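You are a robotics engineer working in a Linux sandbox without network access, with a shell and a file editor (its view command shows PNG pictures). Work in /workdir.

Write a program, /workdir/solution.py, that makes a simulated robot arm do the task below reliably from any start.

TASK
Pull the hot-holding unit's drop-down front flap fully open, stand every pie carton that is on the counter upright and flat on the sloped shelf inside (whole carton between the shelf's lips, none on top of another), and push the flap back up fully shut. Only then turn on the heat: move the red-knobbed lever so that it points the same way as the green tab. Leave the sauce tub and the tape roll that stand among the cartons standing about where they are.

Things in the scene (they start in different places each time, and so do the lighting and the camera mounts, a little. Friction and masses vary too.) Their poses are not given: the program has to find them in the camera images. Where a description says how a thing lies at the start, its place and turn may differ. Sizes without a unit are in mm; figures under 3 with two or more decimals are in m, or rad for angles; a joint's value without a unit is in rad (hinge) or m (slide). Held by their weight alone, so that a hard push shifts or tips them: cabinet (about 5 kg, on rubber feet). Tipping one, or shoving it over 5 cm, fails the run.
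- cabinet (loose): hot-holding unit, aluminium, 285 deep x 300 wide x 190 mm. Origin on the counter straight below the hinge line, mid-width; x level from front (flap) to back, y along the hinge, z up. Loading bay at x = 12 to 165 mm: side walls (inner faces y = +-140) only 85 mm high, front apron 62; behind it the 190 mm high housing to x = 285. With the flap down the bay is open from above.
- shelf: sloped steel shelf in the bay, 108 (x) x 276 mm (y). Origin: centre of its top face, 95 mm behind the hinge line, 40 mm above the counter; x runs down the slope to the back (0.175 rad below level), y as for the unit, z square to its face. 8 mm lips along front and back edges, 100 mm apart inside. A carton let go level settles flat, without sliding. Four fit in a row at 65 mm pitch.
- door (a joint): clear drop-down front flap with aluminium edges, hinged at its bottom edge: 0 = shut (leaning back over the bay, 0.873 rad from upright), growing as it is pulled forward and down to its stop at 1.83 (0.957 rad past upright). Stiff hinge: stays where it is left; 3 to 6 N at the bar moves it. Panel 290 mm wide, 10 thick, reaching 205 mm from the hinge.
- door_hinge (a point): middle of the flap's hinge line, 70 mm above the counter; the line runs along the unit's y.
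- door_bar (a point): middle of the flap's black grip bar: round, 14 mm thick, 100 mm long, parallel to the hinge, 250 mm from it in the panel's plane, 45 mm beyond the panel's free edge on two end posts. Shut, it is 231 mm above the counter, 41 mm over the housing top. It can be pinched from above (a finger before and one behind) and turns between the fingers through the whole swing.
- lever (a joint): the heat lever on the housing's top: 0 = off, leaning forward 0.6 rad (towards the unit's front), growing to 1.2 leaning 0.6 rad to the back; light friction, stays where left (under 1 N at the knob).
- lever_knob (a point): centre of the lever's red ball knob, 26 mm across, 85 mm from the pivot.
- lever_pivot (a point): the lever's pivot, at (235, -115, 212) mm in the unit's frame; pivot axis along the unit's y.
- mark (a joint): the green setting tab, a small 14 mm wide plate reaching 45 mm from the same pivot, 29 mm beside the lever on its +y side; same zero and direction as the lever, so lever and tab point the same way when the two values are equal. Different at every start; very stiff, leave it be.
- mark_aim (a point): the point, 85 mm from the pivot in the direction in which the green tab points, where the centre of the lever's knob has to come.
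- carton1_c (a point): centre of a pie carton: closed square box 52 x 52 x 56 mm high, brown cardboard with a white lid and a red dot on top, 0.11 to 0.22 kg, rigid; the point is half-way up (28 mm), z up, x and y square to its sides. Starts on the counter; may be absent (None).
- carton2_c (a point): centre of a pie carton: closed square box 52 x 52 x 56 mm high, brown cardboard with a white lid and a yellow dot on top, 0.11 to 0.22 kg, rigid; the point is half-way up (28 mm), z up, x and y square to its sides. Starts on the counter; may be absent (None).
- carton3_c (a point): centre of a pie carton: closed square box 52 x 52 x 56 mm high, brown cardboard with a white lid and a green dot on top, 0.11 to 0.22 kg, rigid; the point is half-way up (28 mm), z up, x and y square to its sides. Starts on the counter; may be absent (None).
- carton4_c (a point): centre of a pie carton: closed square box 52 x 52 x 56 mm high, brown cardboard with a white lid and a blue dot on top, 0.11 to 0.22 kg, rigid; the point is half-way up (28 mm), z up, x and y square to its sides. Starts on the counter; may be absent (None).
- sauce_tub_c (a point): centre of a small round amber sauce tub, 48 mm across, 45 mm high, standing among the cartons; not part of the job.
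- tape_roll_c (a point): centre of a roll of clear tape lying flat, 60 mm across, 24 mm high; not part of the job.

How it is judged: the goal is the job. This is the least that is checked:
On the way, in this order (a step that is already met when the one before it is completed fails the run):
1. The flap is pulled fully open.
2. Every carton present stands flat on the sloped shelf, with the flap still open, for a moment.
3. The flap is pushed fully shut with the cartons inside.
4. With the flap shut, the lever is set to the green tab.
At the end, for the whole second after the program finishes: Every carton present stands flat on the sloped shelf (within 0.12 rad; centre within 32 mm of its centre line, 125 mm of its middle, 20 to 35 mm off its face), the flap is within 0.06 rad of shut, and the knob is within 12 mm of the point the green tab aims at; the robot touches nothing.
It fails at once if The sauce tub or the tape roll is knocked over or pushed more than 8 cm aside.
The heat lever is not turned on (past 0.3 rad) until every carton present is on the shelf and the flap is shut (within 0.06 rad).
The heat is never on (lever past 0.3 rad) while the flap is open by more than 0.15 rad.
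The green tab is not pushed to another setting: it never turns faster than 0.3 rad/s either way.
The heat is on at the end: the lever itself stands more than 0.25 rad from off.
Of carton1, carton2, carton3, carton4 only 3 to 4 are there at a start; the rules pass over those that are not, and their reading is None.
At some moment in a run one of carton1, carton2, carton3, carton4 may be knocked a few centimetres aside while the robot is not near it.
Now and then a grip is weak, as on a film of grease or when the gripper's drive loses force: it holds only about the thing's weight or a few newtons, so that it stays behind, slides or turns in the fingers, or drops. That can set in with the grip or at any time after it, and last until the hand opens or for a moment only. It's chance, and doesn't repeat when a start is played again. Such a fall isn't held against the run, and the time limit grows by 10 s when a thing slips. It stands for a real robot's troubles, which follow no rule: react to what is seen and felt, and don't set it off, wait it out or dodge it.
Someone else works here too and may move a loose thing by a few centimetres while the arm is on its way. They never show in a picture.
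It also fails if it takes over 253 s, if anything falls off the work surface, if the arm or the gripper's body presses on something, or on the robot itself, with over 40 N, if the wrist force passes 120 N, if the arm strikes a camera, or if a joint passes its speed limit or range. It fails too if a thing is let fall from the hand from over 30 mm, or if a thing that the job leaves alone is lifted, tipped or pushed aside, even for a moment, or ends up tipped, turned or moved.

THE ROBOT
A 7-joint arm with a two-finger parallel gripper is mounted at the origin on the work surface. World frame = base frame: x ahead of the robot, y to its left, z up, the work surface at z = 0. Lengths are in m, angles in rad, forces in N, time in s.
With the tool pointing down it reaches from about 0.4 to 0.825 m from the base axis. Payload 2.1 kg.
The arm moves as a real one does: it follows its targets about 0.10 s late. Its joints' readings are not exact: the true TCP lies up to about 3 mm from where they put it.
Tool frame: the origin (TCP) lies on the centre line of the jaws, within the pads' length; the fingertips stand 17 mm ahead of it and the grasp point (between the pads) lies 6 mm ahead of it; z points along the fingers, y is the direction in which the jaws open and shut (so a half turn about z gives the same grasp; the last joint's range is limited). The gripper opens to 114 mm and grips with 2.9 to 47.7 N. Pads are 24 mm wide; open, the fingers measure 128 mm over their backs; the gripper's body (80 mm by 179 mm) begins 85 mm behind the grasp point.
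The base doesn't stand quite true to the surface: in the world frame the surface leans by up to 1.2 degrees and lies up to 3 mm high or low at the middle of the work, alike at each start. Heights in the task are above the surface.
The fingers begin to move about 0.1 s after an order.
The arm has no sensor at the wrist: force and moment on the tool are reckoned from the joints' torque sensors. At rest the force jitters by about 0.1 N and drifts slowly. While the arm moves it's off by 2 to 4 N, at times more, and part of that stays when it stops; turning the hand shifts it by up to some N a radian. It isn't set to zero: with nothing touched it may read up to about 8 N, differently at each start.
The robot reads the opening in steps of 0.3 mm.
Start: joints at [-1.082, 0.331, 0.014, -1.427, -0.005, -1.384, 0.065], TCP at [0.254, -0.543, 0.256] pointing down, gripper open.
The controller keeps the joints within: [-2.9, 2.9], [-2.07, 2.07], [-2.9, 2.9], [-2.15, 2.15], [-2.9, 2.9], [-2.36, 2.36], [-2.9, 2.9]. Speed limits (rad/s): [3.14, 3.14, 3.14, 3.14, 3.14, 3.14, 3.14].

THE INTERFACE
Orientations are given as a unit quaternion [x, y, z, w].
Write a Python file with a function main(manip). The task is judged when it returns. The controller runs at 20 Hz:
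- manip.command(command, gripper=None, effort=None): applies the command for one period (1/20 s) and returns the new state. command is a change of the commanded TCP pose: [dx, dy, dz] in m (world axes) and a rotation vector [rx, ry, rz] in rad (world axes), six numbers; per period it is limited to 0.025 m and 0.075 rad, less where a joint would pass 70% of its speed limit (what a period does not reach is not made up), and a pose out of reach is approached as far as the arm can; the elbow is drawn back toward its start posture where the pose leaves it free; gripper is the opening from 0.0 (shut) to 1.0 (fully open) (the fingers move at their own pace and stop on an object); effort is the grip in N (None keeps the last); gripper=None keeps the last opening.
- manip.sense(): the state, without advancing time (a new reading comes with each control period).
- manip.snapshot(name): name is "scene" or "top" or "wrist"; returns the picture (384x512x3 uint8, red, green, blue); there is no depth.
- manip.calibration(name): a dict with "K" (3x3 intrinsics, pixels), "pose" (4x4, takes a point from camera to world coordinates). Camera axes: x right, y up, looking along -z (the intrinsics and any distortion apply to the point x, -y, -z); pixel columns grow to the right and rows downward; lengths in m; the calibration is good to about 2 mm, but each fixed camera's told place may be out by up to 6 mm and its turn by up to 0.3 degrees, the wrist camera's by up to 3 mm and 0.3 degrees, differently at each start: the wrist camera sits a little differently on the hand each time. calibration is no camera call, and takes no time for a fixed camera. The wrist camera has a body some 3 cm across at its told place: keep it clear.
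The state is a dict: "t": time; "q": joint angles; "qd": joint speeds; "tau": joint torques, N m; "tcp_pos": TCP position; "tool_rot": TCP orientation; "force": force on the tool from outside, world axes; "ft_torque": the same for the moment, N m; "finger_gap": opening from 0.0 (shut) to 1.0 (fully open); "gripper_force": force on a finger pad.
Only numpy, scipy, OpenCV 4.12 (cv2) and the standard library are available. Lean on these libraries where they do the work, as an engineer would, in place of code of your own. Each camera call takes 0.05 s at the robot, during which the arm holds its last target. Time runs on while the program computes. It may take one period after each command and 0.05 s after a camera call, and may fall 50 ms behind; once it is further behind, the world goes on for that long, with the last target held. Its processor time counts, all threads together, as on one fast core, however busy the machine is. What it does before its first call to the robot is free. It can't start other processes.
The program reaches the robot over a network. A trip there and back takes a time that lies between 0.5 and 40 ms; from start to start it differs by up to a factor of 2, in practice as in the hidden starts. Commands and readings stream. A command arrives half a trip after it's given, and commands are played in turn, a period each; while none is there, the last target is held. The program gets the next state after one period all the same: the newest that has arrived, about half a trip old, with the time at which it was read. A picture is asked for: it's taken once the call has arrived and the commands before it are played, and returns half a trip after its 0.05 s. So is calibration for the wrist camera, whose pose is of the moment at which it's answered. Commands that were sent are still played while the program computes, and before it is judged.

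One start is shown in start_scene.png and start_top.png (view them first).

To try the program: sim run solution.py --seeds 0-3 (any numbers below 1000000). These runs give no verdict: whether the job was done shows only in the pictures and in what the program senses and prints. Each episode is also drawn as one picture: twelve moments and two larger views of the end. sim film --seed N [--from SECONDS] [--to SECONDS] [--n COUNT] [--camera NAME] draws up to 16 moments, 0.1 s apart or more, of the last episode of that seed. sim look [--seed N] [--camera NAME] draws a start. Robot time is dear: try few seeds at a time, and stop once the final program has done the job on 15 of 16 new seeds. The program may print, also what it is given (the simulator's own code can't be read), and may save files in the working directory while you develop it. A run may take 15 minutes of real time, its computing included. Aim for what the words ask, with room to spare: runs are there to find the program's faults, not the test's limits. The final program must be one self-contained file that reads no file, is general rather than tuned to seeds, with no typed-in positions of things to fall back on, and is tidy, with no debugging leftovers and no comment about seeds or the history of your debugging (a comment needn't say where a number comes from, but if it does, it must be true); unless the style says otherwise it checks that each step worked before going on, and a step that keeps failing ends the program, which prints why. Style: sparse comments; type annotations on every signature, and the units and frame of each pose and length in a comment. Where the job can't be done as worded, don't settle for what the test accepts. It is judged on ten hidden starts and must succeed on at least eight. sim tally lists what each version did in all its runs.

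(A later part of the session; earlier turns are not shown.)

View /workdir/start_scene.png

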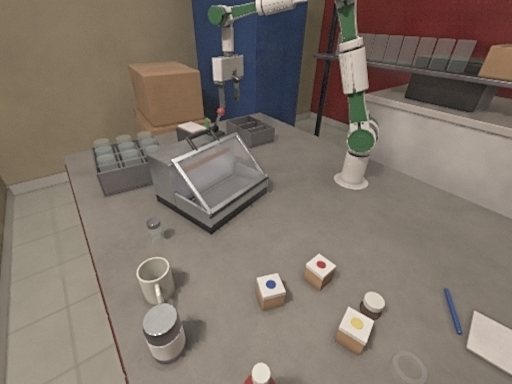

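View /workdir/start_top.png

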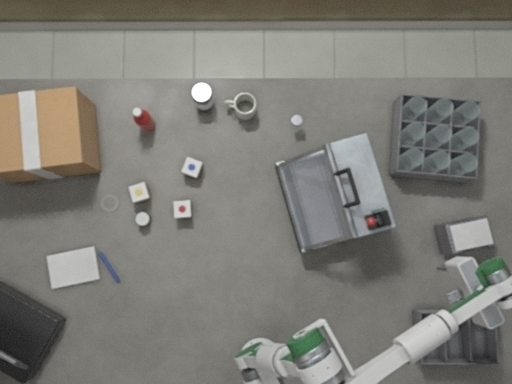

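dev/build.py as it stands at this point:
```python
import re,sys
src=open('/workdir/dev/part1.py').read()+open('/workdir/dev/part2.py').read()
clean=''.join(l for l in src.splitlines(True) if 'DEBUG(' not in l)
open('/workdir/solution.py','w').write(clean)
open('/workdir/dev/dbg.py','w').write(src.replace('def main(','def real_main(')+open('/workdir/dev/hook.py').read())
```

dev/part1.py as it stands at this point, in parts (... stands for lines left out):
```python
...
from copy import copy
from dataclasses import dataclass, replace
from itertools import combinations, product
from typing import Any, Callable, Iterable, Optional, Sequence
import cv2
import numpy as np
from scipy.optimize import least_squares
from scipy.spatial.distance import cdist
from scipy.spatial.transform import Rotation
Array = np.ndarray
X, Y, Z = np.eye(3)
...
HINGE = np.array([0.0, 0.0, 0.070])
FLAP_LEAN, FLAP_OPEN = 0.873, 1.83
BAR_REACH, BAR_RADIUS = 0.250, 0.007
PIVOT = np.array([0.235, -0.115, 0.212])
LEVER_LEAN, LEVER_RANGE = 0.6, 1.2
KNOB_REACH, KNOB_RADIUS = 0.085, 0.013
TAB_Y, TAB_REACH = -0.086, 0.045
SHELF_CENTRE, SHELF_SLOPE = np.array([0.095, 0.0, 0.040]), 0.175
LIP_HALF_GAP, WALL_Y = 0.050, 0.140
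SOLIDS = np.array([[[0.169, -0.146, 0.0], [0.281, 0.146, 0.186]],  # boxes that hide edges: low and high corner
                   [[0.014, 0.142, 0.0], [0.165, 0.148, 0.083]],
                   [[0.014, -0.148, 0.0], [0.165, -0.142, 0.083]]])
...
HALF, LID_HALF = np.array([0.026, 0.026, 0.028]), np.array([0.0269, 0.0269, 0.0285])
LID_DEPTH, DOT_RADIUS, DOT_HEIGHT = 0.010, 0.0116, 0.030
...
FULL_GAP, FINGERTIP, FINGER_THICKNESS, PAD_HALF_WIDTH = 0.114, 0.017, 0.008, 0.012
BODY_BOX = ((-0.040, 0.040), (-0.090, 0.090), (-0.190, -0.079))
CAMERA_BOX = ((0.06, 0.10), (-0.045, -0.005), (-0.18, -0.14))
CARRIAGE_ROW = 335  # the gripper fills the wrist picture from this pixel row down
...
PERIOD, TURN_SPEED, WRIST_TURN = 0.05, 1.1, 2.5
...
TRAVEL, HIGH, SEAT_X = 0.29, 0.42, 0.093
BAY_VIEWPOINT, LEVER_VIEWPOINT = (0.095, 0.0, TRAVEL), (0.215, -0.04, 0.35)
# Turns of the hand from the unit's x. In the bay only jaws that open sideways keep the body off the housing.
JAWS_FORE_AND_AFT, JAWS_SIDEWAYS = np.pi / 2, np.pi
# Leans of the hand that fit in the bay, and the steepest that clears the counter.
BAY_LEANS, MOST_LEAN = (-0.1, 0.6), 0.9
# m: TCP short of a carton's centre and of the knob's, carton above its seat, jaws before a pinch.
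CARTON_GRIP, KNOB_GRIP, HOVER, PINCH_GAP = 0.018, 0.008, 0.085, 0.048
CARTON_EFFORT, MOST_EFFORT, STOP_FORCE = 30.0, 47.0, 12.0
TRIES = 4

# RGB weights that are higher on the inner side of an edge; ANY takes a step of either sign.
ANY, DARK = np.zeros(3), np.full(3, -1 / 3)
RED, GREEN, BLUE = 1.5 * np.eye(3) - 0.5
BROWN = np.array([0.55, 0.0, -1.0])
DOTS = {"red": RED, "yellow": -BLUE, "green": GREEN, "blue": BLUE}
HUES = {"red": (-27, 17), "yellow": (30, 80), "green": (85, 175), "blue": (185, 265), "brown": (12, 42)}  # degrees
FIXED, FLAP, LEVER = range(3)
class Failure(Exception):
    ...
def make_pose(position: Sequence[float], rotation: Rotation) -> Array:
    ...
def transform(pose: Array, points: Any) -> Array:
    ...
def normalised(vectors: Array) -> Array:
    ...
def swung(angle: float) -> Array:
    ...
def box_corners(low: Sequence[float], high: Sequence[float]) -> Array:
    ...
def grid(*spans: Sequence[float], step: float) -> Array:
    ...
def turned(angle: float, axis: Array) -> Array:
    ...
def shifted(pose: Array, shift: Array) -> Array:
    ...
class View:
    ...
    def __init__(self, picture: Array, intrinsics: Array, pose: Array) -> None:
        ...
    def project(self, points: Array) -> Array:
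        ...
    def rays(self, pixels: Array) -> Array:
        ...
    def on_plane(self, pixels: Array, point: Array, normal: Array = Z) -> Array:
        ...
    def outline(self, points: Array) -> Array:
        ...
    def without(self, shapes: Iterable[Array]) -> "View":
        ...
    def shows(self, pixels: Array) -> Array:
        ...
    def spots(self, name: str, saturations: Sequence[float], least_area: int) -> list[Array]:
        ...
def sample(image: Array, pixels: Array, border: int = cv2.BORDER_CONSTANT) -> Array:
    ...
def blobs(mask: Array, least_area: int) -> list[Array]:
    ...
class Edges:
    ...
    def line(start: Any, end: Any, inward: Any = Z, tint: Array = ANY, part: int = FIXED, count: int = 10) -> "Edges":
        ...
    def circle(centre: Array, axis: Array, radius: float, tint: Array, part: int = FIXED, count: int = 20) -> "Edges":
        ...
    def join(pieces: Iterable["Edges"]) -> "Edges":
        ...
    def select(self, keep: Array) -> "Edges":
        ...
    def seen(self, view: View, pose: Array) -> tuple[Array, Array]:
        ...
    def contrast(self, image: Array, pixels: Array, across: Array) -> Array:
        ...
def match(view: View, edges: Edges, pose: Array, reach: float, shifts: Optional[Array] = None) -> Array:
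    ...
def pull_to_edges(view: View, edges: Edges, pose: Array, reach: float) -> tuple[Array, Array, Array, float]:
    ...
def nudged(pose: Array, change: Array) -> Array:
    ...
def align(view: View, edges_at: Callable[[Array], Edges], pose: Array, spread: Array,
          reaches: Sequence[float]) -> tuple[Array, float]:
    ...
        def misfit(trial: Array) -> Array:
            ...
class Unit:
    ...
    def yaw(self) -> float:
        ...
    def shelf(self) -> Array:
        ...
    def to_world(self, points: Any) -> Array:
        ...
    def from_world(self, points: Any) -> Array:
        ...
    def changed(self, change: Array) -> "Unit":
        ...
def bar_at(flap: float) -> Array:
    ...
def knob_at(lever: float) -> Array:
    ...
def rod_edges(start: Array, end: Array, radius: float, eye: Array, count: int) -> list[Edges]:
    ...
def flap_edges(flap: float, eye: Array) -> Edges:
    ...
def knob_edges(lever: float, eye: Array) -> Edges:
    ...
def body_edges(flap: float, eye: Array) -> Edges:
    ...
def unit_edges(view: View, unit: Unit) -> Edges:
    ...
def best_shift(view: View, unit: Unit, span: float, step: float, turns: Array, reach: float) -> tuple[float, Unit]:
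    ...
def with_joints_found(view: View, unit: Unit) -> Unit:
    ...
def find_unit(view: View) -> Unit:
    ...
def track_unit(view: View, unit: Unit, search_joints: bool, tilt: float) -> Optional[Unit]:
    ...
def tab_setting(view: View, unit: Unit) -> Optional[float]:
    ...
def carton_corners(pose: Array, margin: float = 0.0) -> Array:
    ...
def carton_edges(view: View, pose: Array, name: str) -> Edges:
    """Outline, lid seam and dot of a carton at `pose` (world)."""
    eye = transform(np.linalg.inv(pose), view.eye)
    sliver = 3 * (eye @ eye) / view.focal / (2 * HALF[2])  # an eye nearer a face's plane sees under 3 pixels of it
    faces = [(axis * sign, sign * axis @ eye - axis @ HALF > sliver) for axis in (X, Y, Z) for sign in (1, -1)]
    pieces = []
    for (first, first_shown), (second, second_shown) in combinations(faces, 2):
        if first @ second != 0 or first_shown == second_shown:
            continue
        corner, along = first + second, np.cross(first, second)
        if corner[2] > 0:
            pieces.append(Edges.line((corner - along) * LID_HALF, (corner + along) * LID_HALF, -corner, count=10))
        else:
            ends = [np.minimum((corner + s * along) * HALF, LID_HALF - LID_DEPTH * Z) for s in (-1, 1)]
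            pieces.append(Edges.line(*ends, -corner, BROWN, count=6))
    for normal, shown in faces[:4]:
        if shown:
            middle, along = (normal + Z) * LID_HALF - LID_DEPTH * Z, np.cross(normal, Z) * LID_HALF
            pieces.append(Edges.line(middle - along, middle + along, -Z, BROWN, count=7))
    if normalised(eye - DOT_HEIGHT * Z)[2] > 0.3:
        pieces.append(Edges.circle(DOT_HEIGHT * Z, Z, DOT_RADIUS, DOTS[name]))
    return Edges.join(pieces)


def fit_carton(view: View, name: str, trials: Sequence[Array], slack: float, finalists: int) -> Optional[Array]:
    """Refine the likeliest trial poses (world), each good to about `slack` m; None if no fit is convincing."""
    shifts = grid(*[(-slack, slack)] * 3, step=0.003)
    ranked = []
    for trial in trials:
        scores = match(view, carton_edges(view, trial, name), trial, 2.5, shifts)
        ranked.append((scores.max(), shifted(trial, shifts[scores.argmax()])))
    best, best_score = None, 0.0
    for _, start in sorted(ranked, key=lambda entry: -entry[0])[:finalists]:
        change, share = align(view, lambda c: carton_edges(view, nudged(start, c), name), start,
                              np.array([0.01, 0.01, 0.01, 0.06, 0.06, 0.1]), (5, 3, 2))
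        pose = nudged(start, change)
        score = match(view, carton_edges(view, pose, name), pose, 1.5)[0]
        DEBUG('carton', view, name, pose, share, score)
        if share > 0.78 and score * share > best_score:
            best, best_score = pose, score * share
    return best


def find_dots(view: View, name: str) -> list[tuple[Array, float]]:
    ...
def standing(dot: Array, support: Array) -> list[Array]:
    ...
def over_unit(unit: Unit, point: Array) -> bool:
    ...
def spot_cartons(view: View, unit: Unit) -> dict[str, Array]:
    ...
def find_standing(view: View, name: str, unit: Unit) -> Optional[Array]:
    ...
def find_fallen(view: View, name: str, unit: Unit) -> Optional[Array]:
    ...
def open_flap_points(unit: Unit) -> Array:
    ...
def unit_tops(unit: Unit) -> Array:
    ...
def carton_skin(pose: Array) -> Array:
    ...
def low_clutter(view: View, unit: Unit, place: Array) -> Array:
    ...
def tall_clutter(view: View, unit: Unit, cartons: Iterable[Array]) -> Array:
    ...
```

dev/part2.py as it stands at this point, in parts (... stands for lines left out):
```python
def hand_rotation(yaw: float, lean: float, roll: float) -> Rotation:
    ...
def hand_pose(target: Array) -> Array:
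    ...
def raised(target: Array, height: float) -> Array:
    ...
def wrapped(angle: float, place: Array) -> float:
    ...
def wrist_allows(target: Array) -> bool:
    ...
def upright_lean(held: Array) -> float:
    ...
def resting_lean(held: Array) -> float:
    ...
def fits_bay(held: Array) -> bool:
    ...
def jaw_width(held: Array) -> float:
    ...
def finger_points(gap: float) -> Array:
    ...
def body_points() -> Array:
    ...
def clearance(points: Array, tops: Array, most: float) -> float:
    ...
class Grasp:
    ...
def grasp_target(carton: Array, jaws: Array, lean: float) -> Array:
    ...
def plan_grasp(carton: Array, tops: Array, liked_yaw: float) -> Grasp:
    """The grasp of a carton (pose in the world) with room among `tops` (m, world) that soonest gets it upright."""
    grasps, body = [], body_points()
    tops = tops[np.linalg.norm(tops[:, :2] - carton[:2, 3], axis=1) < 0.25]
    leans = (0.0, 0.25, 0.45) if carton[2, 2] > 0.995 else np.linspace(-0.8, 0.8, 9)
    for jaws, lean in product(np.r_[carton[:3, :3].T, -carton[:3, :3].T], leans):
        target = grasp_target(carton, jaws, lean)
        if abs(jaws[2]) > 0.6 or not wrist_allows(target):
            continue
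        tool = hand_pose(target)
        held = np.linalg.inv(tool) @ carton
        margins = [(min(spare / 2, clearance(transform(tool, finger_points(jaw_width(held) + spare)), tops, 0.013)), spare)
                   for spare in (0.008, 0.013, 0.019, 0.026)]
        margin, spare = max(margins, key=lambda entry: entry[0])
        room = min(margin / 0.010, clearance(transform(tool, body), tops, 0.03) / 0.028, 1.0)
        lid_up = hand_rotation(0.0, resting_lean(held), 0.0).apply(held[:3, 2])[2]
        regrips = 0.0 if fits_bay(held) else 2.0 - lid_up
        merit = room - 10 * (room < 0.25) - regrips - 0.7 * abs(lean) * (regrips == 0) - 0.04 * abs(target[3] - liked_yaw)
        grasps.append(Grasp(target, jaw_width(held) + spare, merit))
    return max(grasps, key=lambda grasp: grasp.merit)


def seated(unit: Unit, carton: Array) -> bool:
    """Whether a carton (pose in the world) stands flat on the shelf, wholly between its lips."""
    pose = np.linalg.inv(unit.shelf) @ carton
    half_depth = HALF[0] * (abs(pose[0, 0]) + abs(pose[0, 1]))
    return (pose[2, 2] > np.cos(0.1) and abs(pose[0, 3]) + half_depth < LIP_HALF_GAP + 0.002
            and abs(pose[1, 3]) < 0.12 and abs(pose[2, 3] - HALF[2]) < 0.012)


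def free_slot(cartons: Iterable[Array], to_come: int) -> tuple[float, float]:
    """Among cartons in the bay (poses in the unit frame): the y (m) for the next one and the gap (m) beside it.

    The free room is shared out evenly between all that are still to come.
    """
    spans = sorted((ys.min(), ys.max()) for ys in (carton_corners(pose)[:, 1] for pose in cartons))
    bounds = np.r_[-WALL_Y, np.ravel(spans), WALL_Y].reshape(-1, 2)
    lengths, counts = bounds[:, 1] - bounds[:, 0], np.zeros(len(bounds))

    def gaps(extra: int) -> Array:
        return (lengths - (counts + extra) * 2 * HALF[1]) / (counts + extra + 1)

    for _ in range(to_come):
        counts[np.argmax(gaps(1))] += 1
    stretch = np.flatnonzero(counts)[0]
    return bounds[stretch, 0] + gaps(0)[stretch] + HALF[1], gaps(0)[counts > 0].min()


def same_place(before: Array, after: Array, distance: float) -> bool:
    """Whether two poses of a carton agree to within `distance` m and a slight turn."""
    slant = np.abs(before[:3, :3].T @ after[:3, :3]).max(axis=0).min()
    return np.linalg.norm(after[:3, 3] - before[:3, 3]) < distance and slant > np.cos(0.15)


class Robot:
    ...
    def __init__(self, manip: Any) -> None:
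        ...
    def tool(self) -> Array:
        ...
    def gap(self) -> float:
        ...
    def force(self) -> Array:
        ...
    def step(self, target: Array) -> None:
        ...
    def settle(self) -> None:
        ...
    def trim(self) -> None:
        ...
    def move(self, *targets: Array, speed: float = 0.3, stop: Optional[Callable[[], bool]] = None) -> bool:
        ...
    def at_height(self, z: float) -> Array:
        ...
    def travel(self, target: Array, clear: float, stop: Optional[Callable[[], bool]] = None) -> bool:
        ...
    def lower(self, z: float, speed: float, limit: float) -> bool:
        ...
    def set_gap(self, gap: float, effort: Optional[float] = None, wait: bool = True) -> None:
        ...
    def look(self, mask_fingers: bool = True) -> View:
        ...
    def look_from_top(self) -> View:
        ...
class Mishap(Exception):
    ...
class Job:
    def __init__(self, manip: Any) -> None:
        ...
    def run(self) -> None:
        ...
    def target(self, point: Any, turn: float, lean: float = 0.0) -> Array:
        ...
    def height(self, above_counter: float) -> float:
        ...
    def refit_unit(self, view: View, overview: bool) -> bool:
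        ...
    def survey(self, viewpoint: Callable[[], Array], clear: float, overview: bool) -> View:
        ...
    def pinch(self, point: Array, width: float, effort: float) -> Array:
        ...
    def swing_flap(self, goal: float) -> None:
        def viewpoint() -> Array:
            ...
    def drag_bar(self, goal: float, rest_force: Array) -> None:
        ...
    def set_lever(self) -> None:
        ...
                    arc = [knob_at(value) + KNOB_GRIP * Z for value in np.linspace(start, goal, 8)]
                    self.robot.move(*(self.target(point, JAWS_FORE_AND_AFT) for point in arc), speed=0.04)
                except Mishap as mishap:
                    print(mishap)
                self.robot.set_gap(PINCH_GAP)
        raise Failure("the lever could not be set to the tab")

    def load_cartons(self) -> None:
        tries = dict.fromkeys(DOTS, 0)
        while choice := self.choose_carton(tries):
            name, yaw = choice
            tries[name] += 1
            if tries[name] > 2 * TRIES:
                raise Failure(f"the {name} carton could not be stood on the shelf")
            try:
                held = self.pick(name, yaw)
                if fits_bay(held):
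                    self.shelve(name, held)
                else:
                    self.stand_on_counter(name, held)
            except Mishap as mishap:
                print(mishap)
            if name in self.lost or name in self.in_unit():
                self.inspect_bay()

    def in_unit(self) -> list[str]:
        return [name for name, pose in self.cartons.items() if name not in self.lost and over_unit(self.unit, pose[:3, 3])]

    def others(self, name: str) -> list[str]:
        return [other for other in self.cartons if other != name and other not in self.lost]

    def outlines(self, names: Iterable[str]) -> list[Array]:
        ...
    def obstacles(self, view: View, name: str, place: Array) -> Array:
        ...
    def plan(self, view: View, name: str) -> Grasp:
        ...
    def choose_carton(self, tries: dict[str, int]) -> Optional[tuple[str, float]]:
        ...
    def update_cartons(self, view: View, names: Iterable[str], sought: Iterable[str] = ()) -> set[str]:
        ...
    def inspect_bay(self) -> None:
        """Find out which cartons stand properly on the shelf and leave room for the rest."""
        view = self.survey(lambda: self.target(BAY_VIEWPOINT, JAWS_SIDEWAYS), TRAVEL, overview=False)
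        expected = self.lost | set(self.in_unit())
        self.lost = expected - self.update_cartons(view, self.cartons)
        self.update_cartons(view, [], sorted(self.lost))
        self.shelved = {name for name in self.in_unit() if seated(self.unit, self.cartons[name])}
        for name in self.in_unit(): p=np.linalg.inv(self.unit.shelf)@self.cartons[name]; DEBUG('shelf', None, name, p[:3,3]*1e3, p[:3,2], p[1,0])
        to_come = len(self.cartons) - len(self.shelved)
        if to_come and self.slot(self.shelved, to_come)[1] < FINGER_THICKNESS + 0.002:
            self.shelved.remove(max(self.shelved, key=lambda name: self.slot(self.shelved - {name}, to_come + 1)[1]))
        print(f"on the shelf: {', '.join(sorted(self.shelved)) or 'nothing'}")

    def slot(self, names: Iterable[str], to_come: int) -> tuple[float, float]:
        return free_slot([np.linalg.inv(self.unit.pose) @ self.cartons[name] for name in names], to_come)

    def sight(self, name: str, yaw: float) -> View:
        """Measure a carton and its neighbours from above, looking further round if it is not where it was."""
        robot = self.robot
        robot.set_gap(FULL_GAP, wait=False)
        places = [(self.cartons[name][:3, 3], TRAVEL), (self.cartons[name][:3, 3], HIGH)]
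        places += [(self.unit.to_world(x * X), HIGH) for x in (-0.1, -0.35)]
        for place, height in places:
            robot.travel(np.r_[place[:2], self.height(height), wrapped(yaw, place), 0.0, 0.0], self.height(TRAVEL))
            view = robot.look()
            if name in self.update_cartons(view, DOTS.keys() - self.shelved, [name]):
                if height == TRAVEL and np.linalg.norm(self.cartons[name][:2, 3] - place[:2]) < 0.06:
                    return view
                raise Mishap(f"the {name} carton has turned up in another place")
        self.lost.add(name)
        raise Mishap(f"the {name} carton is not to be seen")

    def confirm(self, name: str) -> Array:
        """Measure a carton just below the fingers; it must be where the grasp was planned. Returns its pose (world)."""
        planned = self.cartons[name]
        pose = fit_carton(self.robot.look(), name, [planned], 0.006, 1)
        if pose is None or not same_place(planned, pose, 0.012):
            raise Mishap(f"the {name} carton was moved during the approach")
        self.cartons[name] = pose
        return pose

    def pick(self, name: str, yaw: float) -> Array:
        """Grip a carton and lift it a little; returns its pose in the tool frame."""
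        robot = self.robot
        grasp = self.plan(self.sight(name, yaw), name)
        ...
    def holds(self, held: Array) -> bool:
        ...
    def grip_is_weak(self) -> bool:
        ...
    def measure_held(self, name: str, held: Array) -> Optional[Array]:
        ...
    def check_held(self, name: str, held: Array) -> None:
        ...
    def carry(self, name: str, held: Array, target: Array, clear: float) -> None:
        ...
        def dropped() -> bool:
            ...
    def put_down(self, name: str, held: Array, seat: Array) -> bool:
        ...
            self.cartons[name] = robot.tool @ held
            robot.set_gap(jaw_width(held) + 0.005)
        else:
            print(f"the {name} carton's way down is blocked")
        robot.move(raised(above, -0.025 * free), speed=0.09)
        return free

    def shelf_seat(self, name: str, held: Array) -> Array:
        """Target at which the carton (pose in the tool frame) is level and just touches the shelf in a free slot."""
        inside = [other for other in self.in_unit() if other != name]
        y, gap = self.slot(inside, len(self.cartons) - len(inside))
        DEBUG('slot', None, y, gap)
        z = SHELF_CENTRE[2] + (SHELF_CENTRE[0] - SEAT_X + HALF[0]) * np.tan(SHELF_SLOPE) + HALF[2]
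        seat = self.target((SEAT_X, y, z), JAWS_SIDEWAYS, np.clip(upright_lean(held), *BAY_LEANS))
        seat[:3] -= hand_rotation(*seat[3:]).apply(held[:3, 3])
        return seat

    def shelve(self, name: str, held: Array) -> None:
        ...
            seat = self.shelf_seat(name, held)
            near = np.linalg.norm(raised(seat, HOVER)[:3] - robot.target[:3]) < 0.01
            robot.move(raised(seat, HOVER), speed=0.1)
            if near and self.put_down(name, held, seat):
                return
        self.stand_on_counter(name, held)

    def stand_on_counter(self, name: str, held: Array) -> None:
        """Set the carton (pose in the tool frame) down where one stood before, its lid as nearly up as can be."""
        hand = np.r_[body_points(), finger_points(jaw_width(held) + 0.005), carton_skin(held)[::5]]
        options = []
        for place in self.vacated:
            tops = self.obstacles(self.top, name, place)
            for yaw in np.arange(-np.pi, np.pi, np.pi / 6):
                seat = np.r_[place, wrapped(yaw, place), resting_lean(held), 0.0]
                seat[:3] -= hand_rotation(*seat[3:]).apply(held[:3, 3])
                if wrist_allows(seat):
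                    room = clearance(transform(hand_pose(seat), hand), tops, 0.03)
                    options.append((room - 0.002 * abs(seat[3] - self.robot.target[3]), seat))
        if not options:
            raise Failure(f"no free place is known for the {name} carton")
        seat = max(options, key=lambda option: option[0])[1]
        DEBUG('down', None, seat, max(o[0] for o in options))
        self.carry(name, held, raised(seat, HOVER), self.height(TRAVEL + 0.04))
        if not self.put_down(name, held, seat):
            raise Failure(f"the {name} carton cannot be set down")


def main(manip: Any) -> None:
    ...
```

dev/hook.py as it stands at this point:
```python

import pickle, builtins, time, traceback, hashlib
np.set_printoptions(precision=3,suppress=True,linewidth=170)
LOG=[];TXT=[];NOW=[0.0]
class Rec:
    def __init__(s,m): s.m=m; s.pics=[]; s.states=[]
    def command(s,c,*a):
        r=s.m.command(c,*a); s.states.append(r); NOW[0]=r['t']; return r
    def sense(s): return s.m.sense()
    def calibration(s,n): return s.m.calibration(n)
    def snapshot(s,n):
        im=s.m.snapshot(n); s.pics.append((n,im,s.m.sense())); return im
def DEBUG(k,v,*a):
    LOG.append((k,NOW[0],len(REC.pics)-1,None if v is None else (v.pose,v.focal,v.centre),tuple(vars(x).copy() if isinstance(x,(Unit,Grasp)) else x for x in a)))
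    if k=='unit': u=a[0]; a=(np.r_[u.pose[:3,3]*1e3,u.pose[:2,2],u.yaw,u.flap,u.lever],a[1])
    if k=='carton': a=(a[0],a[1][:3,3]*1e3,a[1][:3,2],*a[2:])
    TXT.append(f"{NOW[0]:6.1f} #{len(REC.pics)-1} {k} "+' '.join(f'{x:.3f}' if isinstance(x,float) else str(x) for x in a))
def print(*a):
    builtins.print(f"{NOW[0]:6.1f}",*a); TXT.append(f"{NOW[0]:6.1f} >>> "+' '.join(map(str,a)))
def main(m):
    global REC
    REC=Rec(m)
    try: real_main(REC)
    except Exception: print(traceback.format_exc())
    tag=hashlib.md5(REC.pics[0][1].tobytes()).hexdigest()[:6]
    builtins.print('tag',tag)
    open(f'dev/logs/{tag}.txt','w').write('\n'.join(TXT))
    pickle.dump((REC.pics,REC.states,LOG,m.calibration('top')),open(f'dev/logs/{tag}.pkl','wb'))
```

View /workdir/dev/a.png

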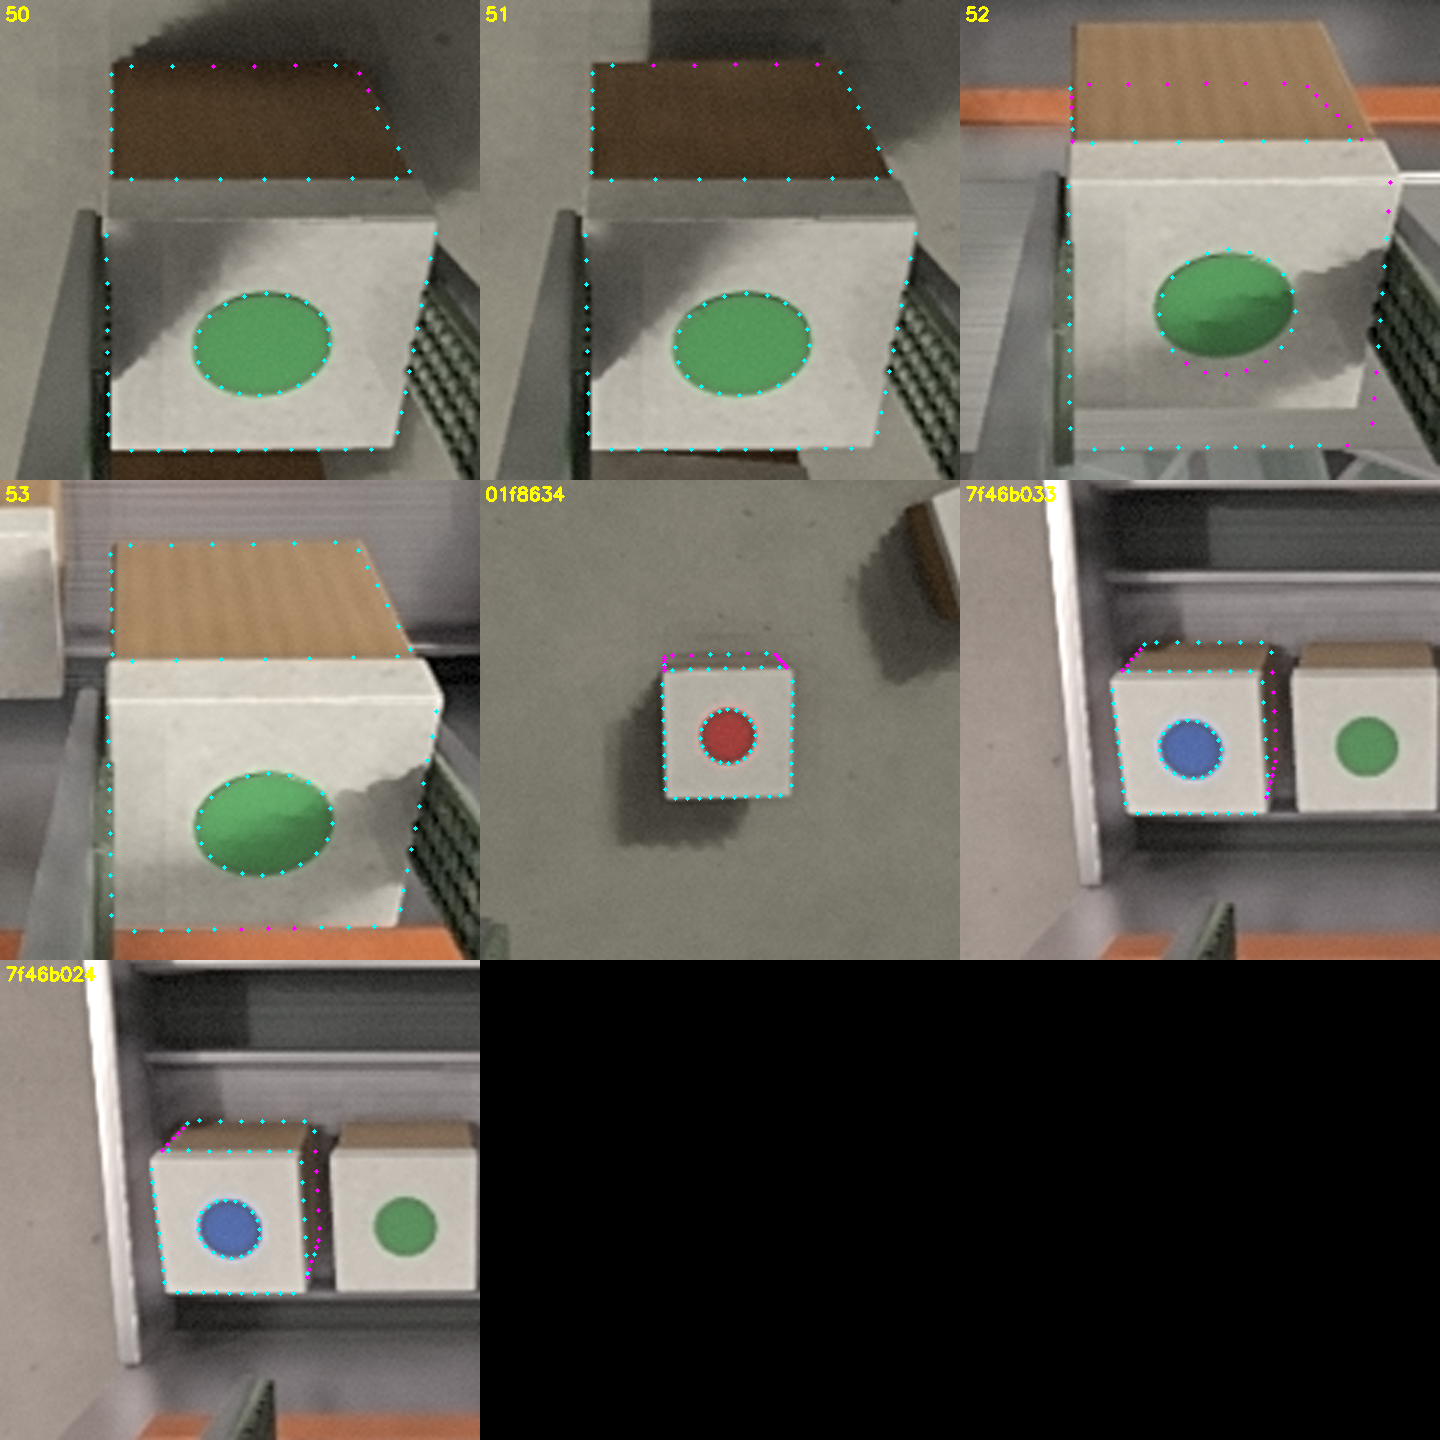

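```bash
cd /workdir/dev; python3 - <<'E'
s=open('part1.py').read()
s=s.replace('''            pieces.append(Edges.line(*ends, -corner, BROWN, count=6))''','''            length = np.linalg.norm(np.subtract(*view.project(transform(pose, ends))))
            pieces.append(Edges.line(*ends, -corner, BROWN, count=int(np.clip(length / 5, 1, 7))))''')
s=s.replace("best, best_score = None, 0.0","best, best_score = None, 0.33").replace("share > 0.78 and","share > 0.72 and")
open('part1.py','w').write(s)
E
python3 build.py; cd ..; time sim run dev/dbg.py --seeds 3,6,7,9
```

```text
seed 3: ran (131.97 s, 4.47 s of it while the program computed)
  peaks (forces smoothed over 0.04 s; joint_speed as a share of its limit): {'wrist_N': 18.63, 'joint_speed': 0.51}; upsets: ['carton4 knocked at 31.0 s']
  printed:
       4.3 flap at 0.041 rad
      18.4 flap at 1.840 rad
      38.5 on the shelf: red
      59.4 on the shelf: green, red
      80.2 on the shelf: blue, green, red
     104.0 on the shelf: blue, green, red, yellow
     107.7 flap at 1.839 rad
     120.8 flap at 0.003 rad
     122.5 lever at 0.076 rad, tab at 0.553 rad
     130.2 lever at 0.558 rad, tab at 0.551 rad
     130.2 done
    tag 01f863
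seed 6: ran (112.32 s, 3.83 s of it while the program computed)
  peaks (forces smoothed over 0.04 s; joint_speed as a share of its limit): {'wrist_N': 19.82, 'joint_speed': 0.39}; upsets: ['carton2 knocked at 18.4 s']
  printed:
       4.2 flap at 0.046 rad
      17.6 flap at 1.837 rad
      21.0 the yellow carton has turned up in another place
      40.4 on the shelf: blue
      61.5 on the shelf: blue, yellow
      83.0 on the shelf: blue, green, yellow
      86.5 flap at 1.835 rad
     100.0 flap at 0.002 rad
     101.8 lever at 0.008 rad, tab at 0.882 rad
     110.5 lever at 0.890 rad, tab at 0.883 rad
     110.5 done
    tag 7eaaa6
seed 7: ran (127.05 s, 4.45 s of it while the program computed)
  peaks (forces smoothed over 0.04 s; joint_speed as a share of its limit): {'wrist_N': 18.16, 'joint_speed': 0.41}; upsets: ['carton2 knocked at 28.1 s']
  printed:
       4.5 flap at 0.088 rad
      17.5 flap at 1.839 rad
      38.0 on the shelf: blue
      59.3 on the shelf: blue, green
      79.3 on the shelf: blue, green, yellow
      99.0 on the shelf: blue, green, red, yellow
     102.2 flap at 1.834 rad
     115.2 flap at -0.002 rad
     116.9 lever at 0.059 rad, tab at 0.842 rad
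     125.3 lever at 0.851 rad, tab at 0.838 rad
     125.3 done
    tag 6a859c
seed 9: ran (133.37 s, 4.75 s of it while the program computed)
  peaks (forces smoothed over 0.04 s; joint_speed as a share of its limit): {'wrist_N': 20.12, 'joint_speed': 0.39}; upsets: ['carton1 was moved 22 mm at 22.6 s', 'carton4 knocked at 41.8 s']
  printed:
       4.4 flap at 0.061 rad
      18.3 flap at 1.835 rad
      23.9 the red carton was moved during the approach
      43.1 on the shelf: blue
      64.3 on the shelf: blue, green
      85.0 on the shelf: blue, green, yellow
     105.1 on the shelf: blue, green, red, yellow
     108.8 flap at 1.833 rad
     121.7 flap at -0.000 rad
     123.6 lever at 0.095 rad, tab at 0.633 rad
     131.6 lever at 0.646 rad, tab at 0.634 rad
     131.6 done
    tag 0b89ad
seed 3 drawn, picture: /workdir/pics/film_12_3.png
seed 6 drawn, picture: /workdir/pics/film_12_6.png
seed 7 drawn, picture: /workdir/pics/film_12_7.png
seed 9 drawn, picture: /workdir/pics/film_12_9.png
4 run

real	3m14.033s
user	0m0.039s
sys	0m0.004s
```

View /workdir/pics/film_12_7.png

```bash
cd /workdir/dev; for t in 01f863 6a859c 0b89ad; do grep -E 'grasp|seat|slot' logs/$t.txt | tr -d '\n' | sed 's/ \+\([0-9]\+\.[0-9] #\)/\n\1/g' | cut -c1-150; echo; grep ' shelf ' logs/$t.txt | tail -4; done
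```

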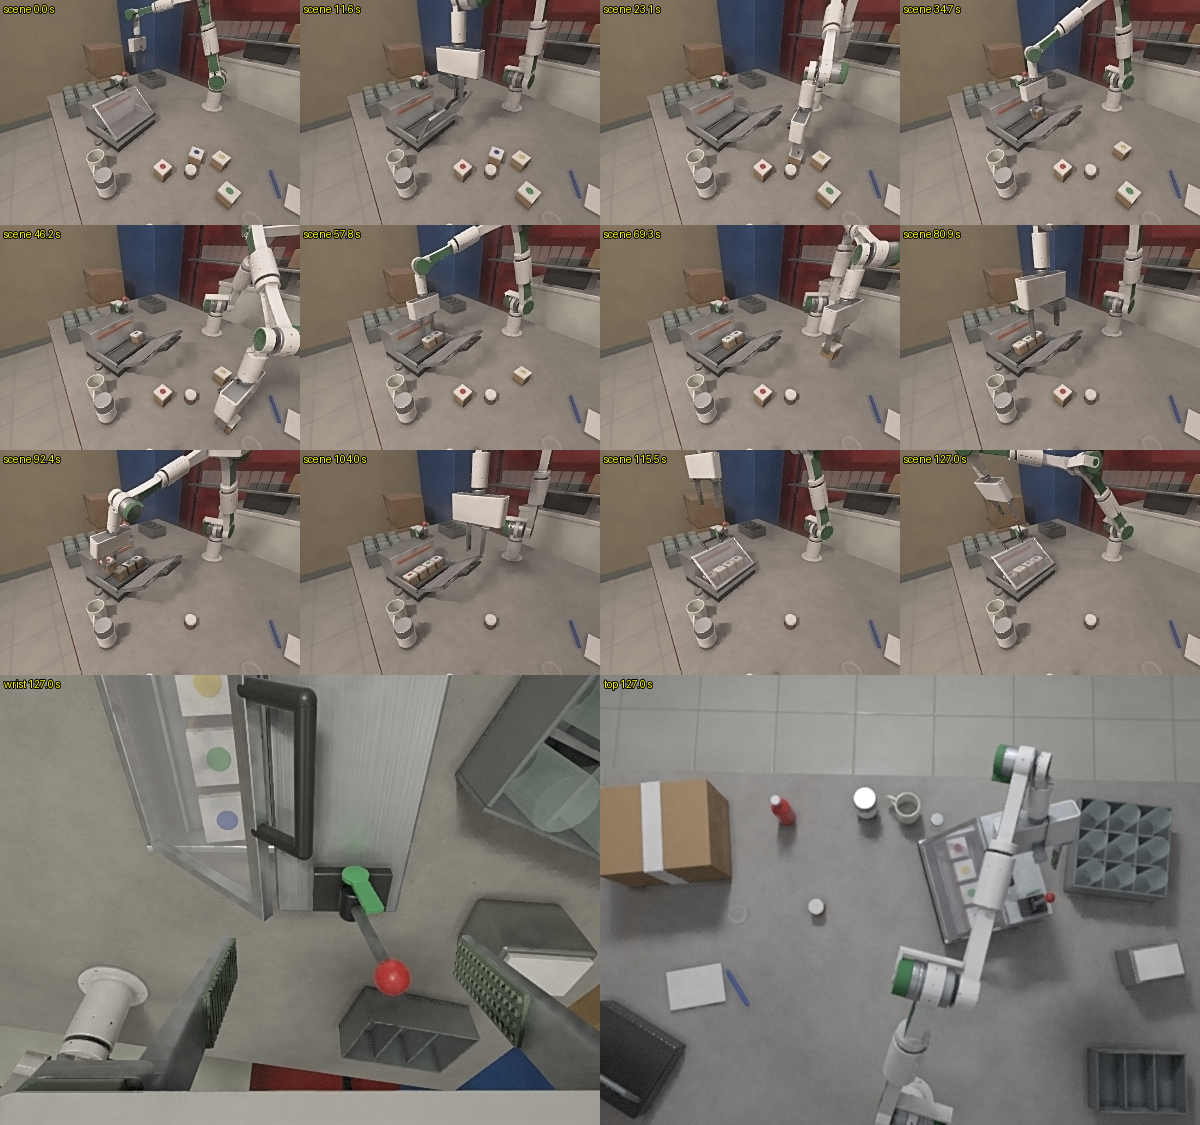

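```text

21.4 #4 grasp red Grasp(target=array([0.48 , 0.222, 0.043, 1.423, 0.   , 0.   ]), gap=np.float64(0.078), merit=np.float64(0.9791701984256599))
27.2 #7 slot -0.100 0.014
31.4 #9 slot -0.100 0.014
34.7 #9 seat True [ 0.284 -0.159 -1.143]
42.5 #12 grasp green Grasp(target=array([0.607, 0.279, 0.04 , 1.782, 0.   , 0.   ]), gap=np.float64(0.078), merit=np.float64(0.7234748988320847))
47.6 #15 slot -0.031 0.014
52.0 #17 slot -0.033 0.014
55.6 #17 seat True [ 0.228 -0.158 -2.637]
64.0 #20 grasp blue Grasp(target=array([ 0.452,  0.477,  0.038, -0.292,  0.   ,  0.   ]), gap=np.float64(0.078), merit=np.float64(0.9105007496440839))
69.1 #23 slot 0.034 0.014
73.7 #25 slot 0.034 0.014
77.2 #25 seat True [ 0.262 -0.197 -0.458]
84.7 #28 grasp yellow Grasp(target=array([0.591, 0.373, 0.041, 0.084, 0.   , 0.   ]), gap=np.float64(0.078), merit=np.float64(0.6333668348843611))
92.0 #31 slot 0.101 0.013
96.3 #33 slot 0.101 0.013
100.4 #33 seat True [ 0.147 -0.296 -0.389]

 104.0 #34 shelf red [ -0.544 -98.005  30.224] [ 0.    -0.024  1.   ] -0.009
 104.0 #34 shelf yellow [ -4.069 100.267  32.31 ] [ 0.03  -0.025  0.999] 0.029
 104.0 #34 shelf green [  1.368 -32.616  29.661] [-0.013  0.024  1.   ] 0.000
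 104.0 #34 shelf blue [-1.768 34.59  31.334] [0.014 0.007 1.   ] 0.026

21.1 #4 grasp blue Grasp(target=array([0.464, 0.244, 0.042, 2.017, 0.   , 0.   ]), gap=np.float64(0.078), merit=np.float64(0.993630017610277))
26.8 #7 slot -0.100 0.014
30.8 #9 slot -0.100 0.014
34.3 #9 seat True [ 0.164 -0.121 -1.097]
42.4 #12 grasp green Grasp(target=array([0.509, 0.422, 0.037, 1.613, 0.   , 0.   ]), gap=np.float64(0.078), merit=np.float64(0.9901067648869868))
47.8 #15 slot -0.031 0.014
52.7 #17 slot -0.033 0.014
56.2 #17 seat True [ 0.123 -0.054 -2.262]
62.8 #20 grasp yellow Grasp(target=array([0.343, 0.294, 0.041, 1.561, 0.   , 0.   ]), gap=np.float64(0.078), merit=np.float64(0.9880169517383872))
68.5 #23 slot 0.034 0.014
72.8 #25 slot 0.034 0.014
76.3 #25 seat True [ 0.189 -0.095 -1.489]
82.5 #28 grasp red Grasp(target=array([0.628, 0.221, 0.041, 1.729, 0.45 , 0.   ]), gap=np.float64(0.078), merit=np.float64(0.6797474906237609))
88.1 #31 slot 0.100 0.014
91.6 #33 slot 0.100 0.014
95.3 #33 seat True [ 0.629 -0.759 -3.006]

  99.0 #34 shelf red [ -0.999 101.844  26.832] [-0.014 -0.015  1.   ] 0.005
  99.0 #34 shelf yellow [ 0.596 33.528 29.913] [-0.017  0.025  1.   ] 0.004
  99.0 #34 shelf green [  1.471 -33.167  28.547] [-0.017  0.016  1.   ] 0.005
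  99.0 #34 shelf blue [  0.928 -99.387  28.682] [-0.018 -0.009  1.   ] 0.010

21.6 #4 grasp red Grasp(target=array([0.553, 0.273, 0.039, 1.939, 0.   , 0.   ]), gap=np.float64(0.078), merit=np.float64(0.9978351297020225))
26.5 #7 grasp blue Grasp(target=array([0.453, 0.371, 0.04 , 1.756, 0.   , 0.   ]), gap=np.float64(0.078), merit=np.float64(0.9905268983758658))
31.8 #10 slot -0.100 0.014
36.2 #12 slot -0.100 0.014
39.5 #12 seat True [ 0.32  -0.141 -1.214]
47.5 #15 grasp green Grasp(target=array([0.591, 0.381, 0.039, 1.871, 0.   , 0.   ]), gap=np.float64(0.078), merit=np.float64(0.9950957780580374))
52.7 #18 slot -0.044 0.018
57.6 #20 slot -0.044 0.018
61.0 #20 seat True [ 0.191 -0.097 -0.744]
67.8 #23 grasp yellow Grasp(target=array([0.463, 0.28 , 0.04 , 2.962, 0.   , 0.   ]), gap=np.float64(0.078), merit=np.float64(0.9612462227692729))
73.4 #26 slot 0.028 0.017
77.5 #28 slot 0.027 0.018
81.9 #28 seat True [ 0.221 -0.24  -1.975]
88.8 #31 grasp red Grasp(target=array([0.532, 0.264, 0.043, 1.927, 0.   , 0.   ]), gap=np.float64(0.078), merit=np.float64(0.9973630028460132))
93.8 #34 slot 0.096 0.018
97.9 #36 slot 0.096 0.018
101.6 #36 seat True [ 0.166 -0.113 -2.09 ]

 105.1 #37 shelf red [-1.402 94.434 32.926] [0.022 0.043 0.999] -0.011
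 105.1 #37 shelf yellow [-2.127 26.448 32.01 ] [0.034 0.005 0.999] 0.007
 105.1 #37 shelf green [  1.335 -42.259  29.58 ] [ 0.022 -0.022  1.   ] 0.008
 105.1 #37 shelf blue [ -22.512 -114.52    29.513] [0.005 0.006 1.   ] -0.004
```

```bash
cd /workdir/dev; python3 - <<'E'
s=open('part2.py').read()
a=s.index('def free_slot');b=s.index('def same_place')
s=s[:a]+'''def free_stretches(cartons: Iterable[Array]) -> Array:
    """From and to in y (m, unit frame) of the room before, between and after cartons (poses in the unit frame)."""
    spans = sorted((ys.min(), ys.max()) for ys in (carton_corners(pose)[:, 1] for pose in cartons))
    return np.r_[-WALL_Y, np.ravel(spans), WALL_Y].reshape(-1, 2)


def next_slot(stretches: Array, to_come: int) -> tuple[float, float]:
    """The y (m, unit frame) for the next carton, and the least gap (m), when all to come share the room evenly."""
    lengths, counts = stretches[:, 1] - stretches[:, 0], np.zeros(len(stretches))

    def gaps(extra: int) -> Array:
        return (lengths - (counts + extra) * 2 * HALF[1]) / (counts + extra + 1)

    for _ in range(to_come):
        counts[np.argmax(gaps(1))] += 1
    first = np.flatnonzero(counts)[0]
    return stretches[first, 0] + gaps(0)[first] + HALF[1], gaps(0)[counts > 0].min()


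'''+s[b:]
s=s.replace("10 * (room < 0.25)","10 * (room < 0.15)")
a=s.index('    def load_cartons');b=s.index('    def in_unit')
s=s[:a]+'''    def load_cartons(self) -> None:
        tries = dict.fromkeys(DOTS, 0)
        while choice := self.choose_carton(tries):
            name, yaw = choice
            tries[name] += 1
            if tries[name] > 2 * TRIES:
                raise Failure(f"the {name} carton could not be stood on the shelf")
            bay_touched = False
            try:
                held = self.pick(name, yaw)
                bay_touched = fits_bay(held)
                if not (bay_touched and self.shelve(name, held)):
                    self.stand_on_counter(name, held)
            except Mishap as mishap:
                print(mishap)
            if bay_touched or name in self.lost or name in self.in_unit():
                self.inspect_bay()
                self.make_room()

'''+s[b:]
a=s.index('        to_come = len(self.cartons) - len(self.shelved)');b=s.index('    def sight')
s=s[:a]+'''        print(f"on the shelf: {', '.join(sorted(self.shelved)) or 'nothing'}")

    def stretches(self, names: Iterable[str]) -> Array:
        return free_stretches(np.linalg.inv(self.unit.pose) @ self.cartons[name] for name in names)

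    def make_room(self) -> None:
        """Push the shelved cartons together with shut fingers if they leave too little room for the rest."""
        robot = self.robot
        for _ in range(TRIES):
            to_come, stretches = len(self.cartons) - len(self.shelved), self.stretches(self.shelved)
            if not to_come or self.shelved != set(self.in_unit()) or next_slot(stretches, to_come)[1] > LEAST_GAP + 0.001:
                return
            row = sorted((self.unit.from_world(self.cartons[name][:3, 3]) for name in self.shelved), key=lambda p: p[1])
            widest = int(np.argmax(stretches[:, 1] - stretches[:, 0]))
            pushes = []
            for side, count, nearest in ((-1, widest, widest - 1), (1, len(row) - widest, widest)):
                end = side * (WALL_Y - 0.008 - count * 2 * HALF[1] - FINGER_THICKNESS)
                if count:
                    pushes.append((side * (end - row[nearest][1]), row[nearest], end))
            _, (x, _, z), end = max(pushes, key=lambda push: push[0])
            start = self.target((x, stretches[widest].mean(), z + 0.01), JAWS_SIDEWAYS, 0.25)
            print("pushing the cartons on the shelf together")
            robot.set_gap(0.0, CARTON_EFFORT, wait=False)
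            robot.travel(raised(start, HOVER), self.height(TRAVEL))
            if robot.lower(start[2], 0.05, 8.0):
                rest = robot.force
                robot.move(self.target((x, end, z + 0.01), JAWS_SIDEWAYS, 0.25), speed=0.04,
                           stop=lambda: np.linalg.norm(robot.force - rest) > STOP_FORCE)
                robot.move((robot.target + start) / 2, speed=0.08)
            robot.move(raised(robot.target, HOVER))
            self.inspect_bay()
        raise Failure("there is no room on the shelf for the remaining cartons")

'''+s[b:]
a=s.index('    def shelf_seat');b=s.index('    def stand_on_counter')
s=s[:a]+'''    def shelf_seat(self, name: str, held: Array) -> tuple[Array, float]:
        """Target at which the carton (pose in the tool frame) is level and touches the shelf, and the gap (m) beside it."""
        inside = [other for other in self.in_unit() if other != name]
        y, gap = next_slot(self.stretches(inside), len(self.cartons) - len(inside))
        DEBUG('slot', None, y, gap)
        z = SHELF_CENTRE[2] + (SHELF_CENTRE[0] - SEAT_X + HALF[0]) * np.tan(SHELF_SLOPE) + HALF[2]
        seat = self.target((SEAT_X, y, z), JAWS_SIDEWAYS, np.clip(upright_lean(held), *BAY_LEANS))
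        seat[:3] -= hand_rotation(*seat[3:]).apply(held[:3, 3])
        return seat, gap

    def shelve(self, name: str, held: Array) -> bool:
        """Stand the carton in the hand (pose in the tool frame, kept up to date) on the shelf; False if it finds no room."""
        robot = self.robot
        self.carry(name, held, raised(self.shelf_seat(name, held)[0], HOVER), self.height(TRAVEL))
        for _ in range(TRIES + 1):
            seen = self.measure_held(name, held)
            if seen is not None:
                held[:] = seen
            self.check_held(name, held)
            view = robot.look().without([carton_corners(robot.tool @ held, 0.003)])
            neighbours = [other for other in self.in_unit() if other != name]
            if self.refit_unit(view.without(self.outlines(neighbours)), overview=False):
                self.update_cartons(view, neighbours)
                seat, gap = self.shelf_seat(name, held)
                if gap < LEAST_GAP:
                    return False
                hover = raised(seat, HOVER)
                if np.linalg.norm(hover[:3] - robot.target[:3]) > 0.01:
                    self.carry(name, held, hover, robot.target[2])
                    continue
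                robot.move(hover, speed=0.05)
                if self.put_down(name, held, seat):
                    return True
            self.carry(name, held, self.target(BAY_VIEWPOINT, JAWS_SIDEWAYS, robot.target[4]), self.height(TRAVEL))
        return False

'''+s[b:]
open('part2.py','w').write(s)
s=open('part1.py').read()
s=s.replace("CARTON_EFFORT, MOST","LEAST_GAP = 0.010  # m between cartons on the shelf, for a finger\nCARTON_EFFORT, MOST")
open('part1.py','w').write(s)
s=open('hook.py').read()
s=s.replace("""        r=s.m.command(c,*a); s.states""","""        a=inject(s,a)
        r=s.m.command(c,*a); s.states""")
s=s.replace("def main(m):","""DROPS={}
JOB=[];INJ={'n':0,'hold':False,'left':0}
_init=Job.__init__
def _i(self,m): JOB.append(self); _init(self,m)
Job.__init__=_i
def inject(s,a):
    if not DROPS or not s.states: return a
    st=s.states[-1]; hold=st['gripper_force']>5 and .047<st['finger_gap']*.114<.06
    if INJ['left']:
        INJ['left']-=1
        if INJ['left']==0: return (0.0,30.0)
        return a
    if hold and not INJ['hold']: INJ['n']+=1
    INJ['hold']=hold
    if hold and INJ['n'] in DROPS:
        p=JOB[0].unit.from_world(st['tcp_pos']); x,z=DROPS[INJ['n']]
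        if p[0]>x and p[2]>z:
            del DROPS[INJ['n']]; print('INJECT drop at',p); INJ['left']=4
            return (0.056/.114,30.0)
    return a
def main(m):""")
open('hook.py','w').write(s)
E
python3 build.py; cd ..; mk(){ sed "s/^DROPS={}/DROPS=$2/" dev/dbg.py > dev/inj_$1.py; }
mk a "{1:(-0.17,0.2)}"; mk b "{2:(-0.09,0.2)}"; mk c "{2:(0.0,0.2)}"; mk d "{1:(-0.30,0.25)}"
(sim run dev/inj_a.py --seeds 0 > dev/o_a.txt & sim run dev/inj_b.py --seeds 1 > dev/o_b.txt &  sim run dev/inj_c.py --seeds 5 > dev/o_c.txt & sim run dev/inj_d.py --seeds 8 > dev/o_d.txt & wait); cat dev/o_?.txt
```

```text
seed 0: ran (131.31 s, 4.67 s of it while the program computed)
  peaks (forces smoothed over 0.04 s; joint_speed as a share of its limit): {'wrist_N': 18.47, 'joint_speed': 0.68}; upsets: ['carton2 knocked at 44.5 s']
  printed:
       4.3 flap at 0.081 rad
      18.0 flap at 1.829 rad
      28.5 INJECT drop at [-0.169  0.064  0.297]
      38.3 on the shelf: nothing
      62.5 on the shelf: green
      82.4 on the shelf: green, yellow
     103.3 on the shelf: blue, green, yellow
     106.8 flap at 1.827 rad
     119.9 flap at -0.004 rad
     121.6 lever at 0.125 rad, tab at 0.620 rad
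     129.6 lever at 0.635 rad, tab at 0.611 rad
     129.6 done
    tag a7a924
seed 0 drawn, picture: /workdir/pics/film_16_0.png
1 run
seed 1: ran (109.46 s, 10.08 s of it while the program computed)
  peaks (forces smoothed over 0.04 s; joint_speed as a share of its limit): {'wrist_N': 20.45, 'joint_speed': 0.53}; upsets: ['carton2 knocked at 37.2 s']
  printed:
       4.3 flap at 0.013 rad
      17.1 flap at 1.835 rad
      37.5 on the shelf: red
      48.6 INJECT drop at [-0.088  0.115  0.297]
      57.5 on the shelf: red
      63.2 the blue carton was moved during the approach
      65.7 on the shelf: red
      70.1 the blue carton was moved during the approach
      72.3 on the shelf: red
      77.0 the blue carton was moved during the approach
      79.2 on the shelf: red
      83.9 the blue carton was moved during the approach
      86.1 on the shelf: red
      90.9 the blue carton was moved during the approach
      93.1 on the shelf: red
      98.1 the blue carton was moved during the approach
     100.3 on the shelf: red
     105.2 the blue carton was moved during the approach
     107.4 on the shelf: red
     107.4 stopped: the blue carton could not be stood on the shelf
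    tag 973513
seed 1 drawn, picture: /workdir/pics/film_15_1.png
1 run
seed 5: ran (109.96 s, 3.87 s of it while the program computed)
  peaks (forces smoothed over 0.04 s; joint_speed as a share of its limit): {'wrist_N': 21.44, 'joint_speed': 0.39}; upsets: ['carton4 knocked at 52.2 s']
  printed:
       4.2 flap at 0.096 rad
      17.5 flap at 1.834 rad
      39.0 on the shelf: green
      49.9 INJECT drop at [0.013 0.003 0.293]
      58.9 on the shelf: green, yellow
      80.5 on the shelf: blue, green, yellow
      84.1 flap at 1.830 rad
      97.6 flap at -0.002 rad
      99.5 lever at 0.019 rad, tab at 0.991 rad
     108.2 lever at 0.993 rad, tab at 0.989 rad
     108.2 done
    tag c0d237
seed 5 drawn, picture: /workdir/pics/film_14_5.png
1 run
seed 8: ran (45.32 s, 2.41 s of it while the program computed)
  peaks (forces smoothed over 0.04 s; joint_speed as a share of its limit): {'wrist_N': 20.93, 'joint_speed': 0.27}; upsets: ['carton4 knocked at 14.5 s']
  printed:
       4.5 flap at 0.044 rad
      17.5 flap at 1.909 rad
      30.9 flap at 0.566 rad
      34.9 the jaws closed to 1 mm instead of 14
      37.5 flap at 0.524 rad
      41.1 the jaws closed to 1 mm instead of 14
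      43.6 flap at 0.523 rad
      43.6 stopped: the flap stays at 0.52 rad instead of 1.83
    tag 5b751d
seed 8 drawn, picture: /workdir/pics/film_13_8.png
1 run
```

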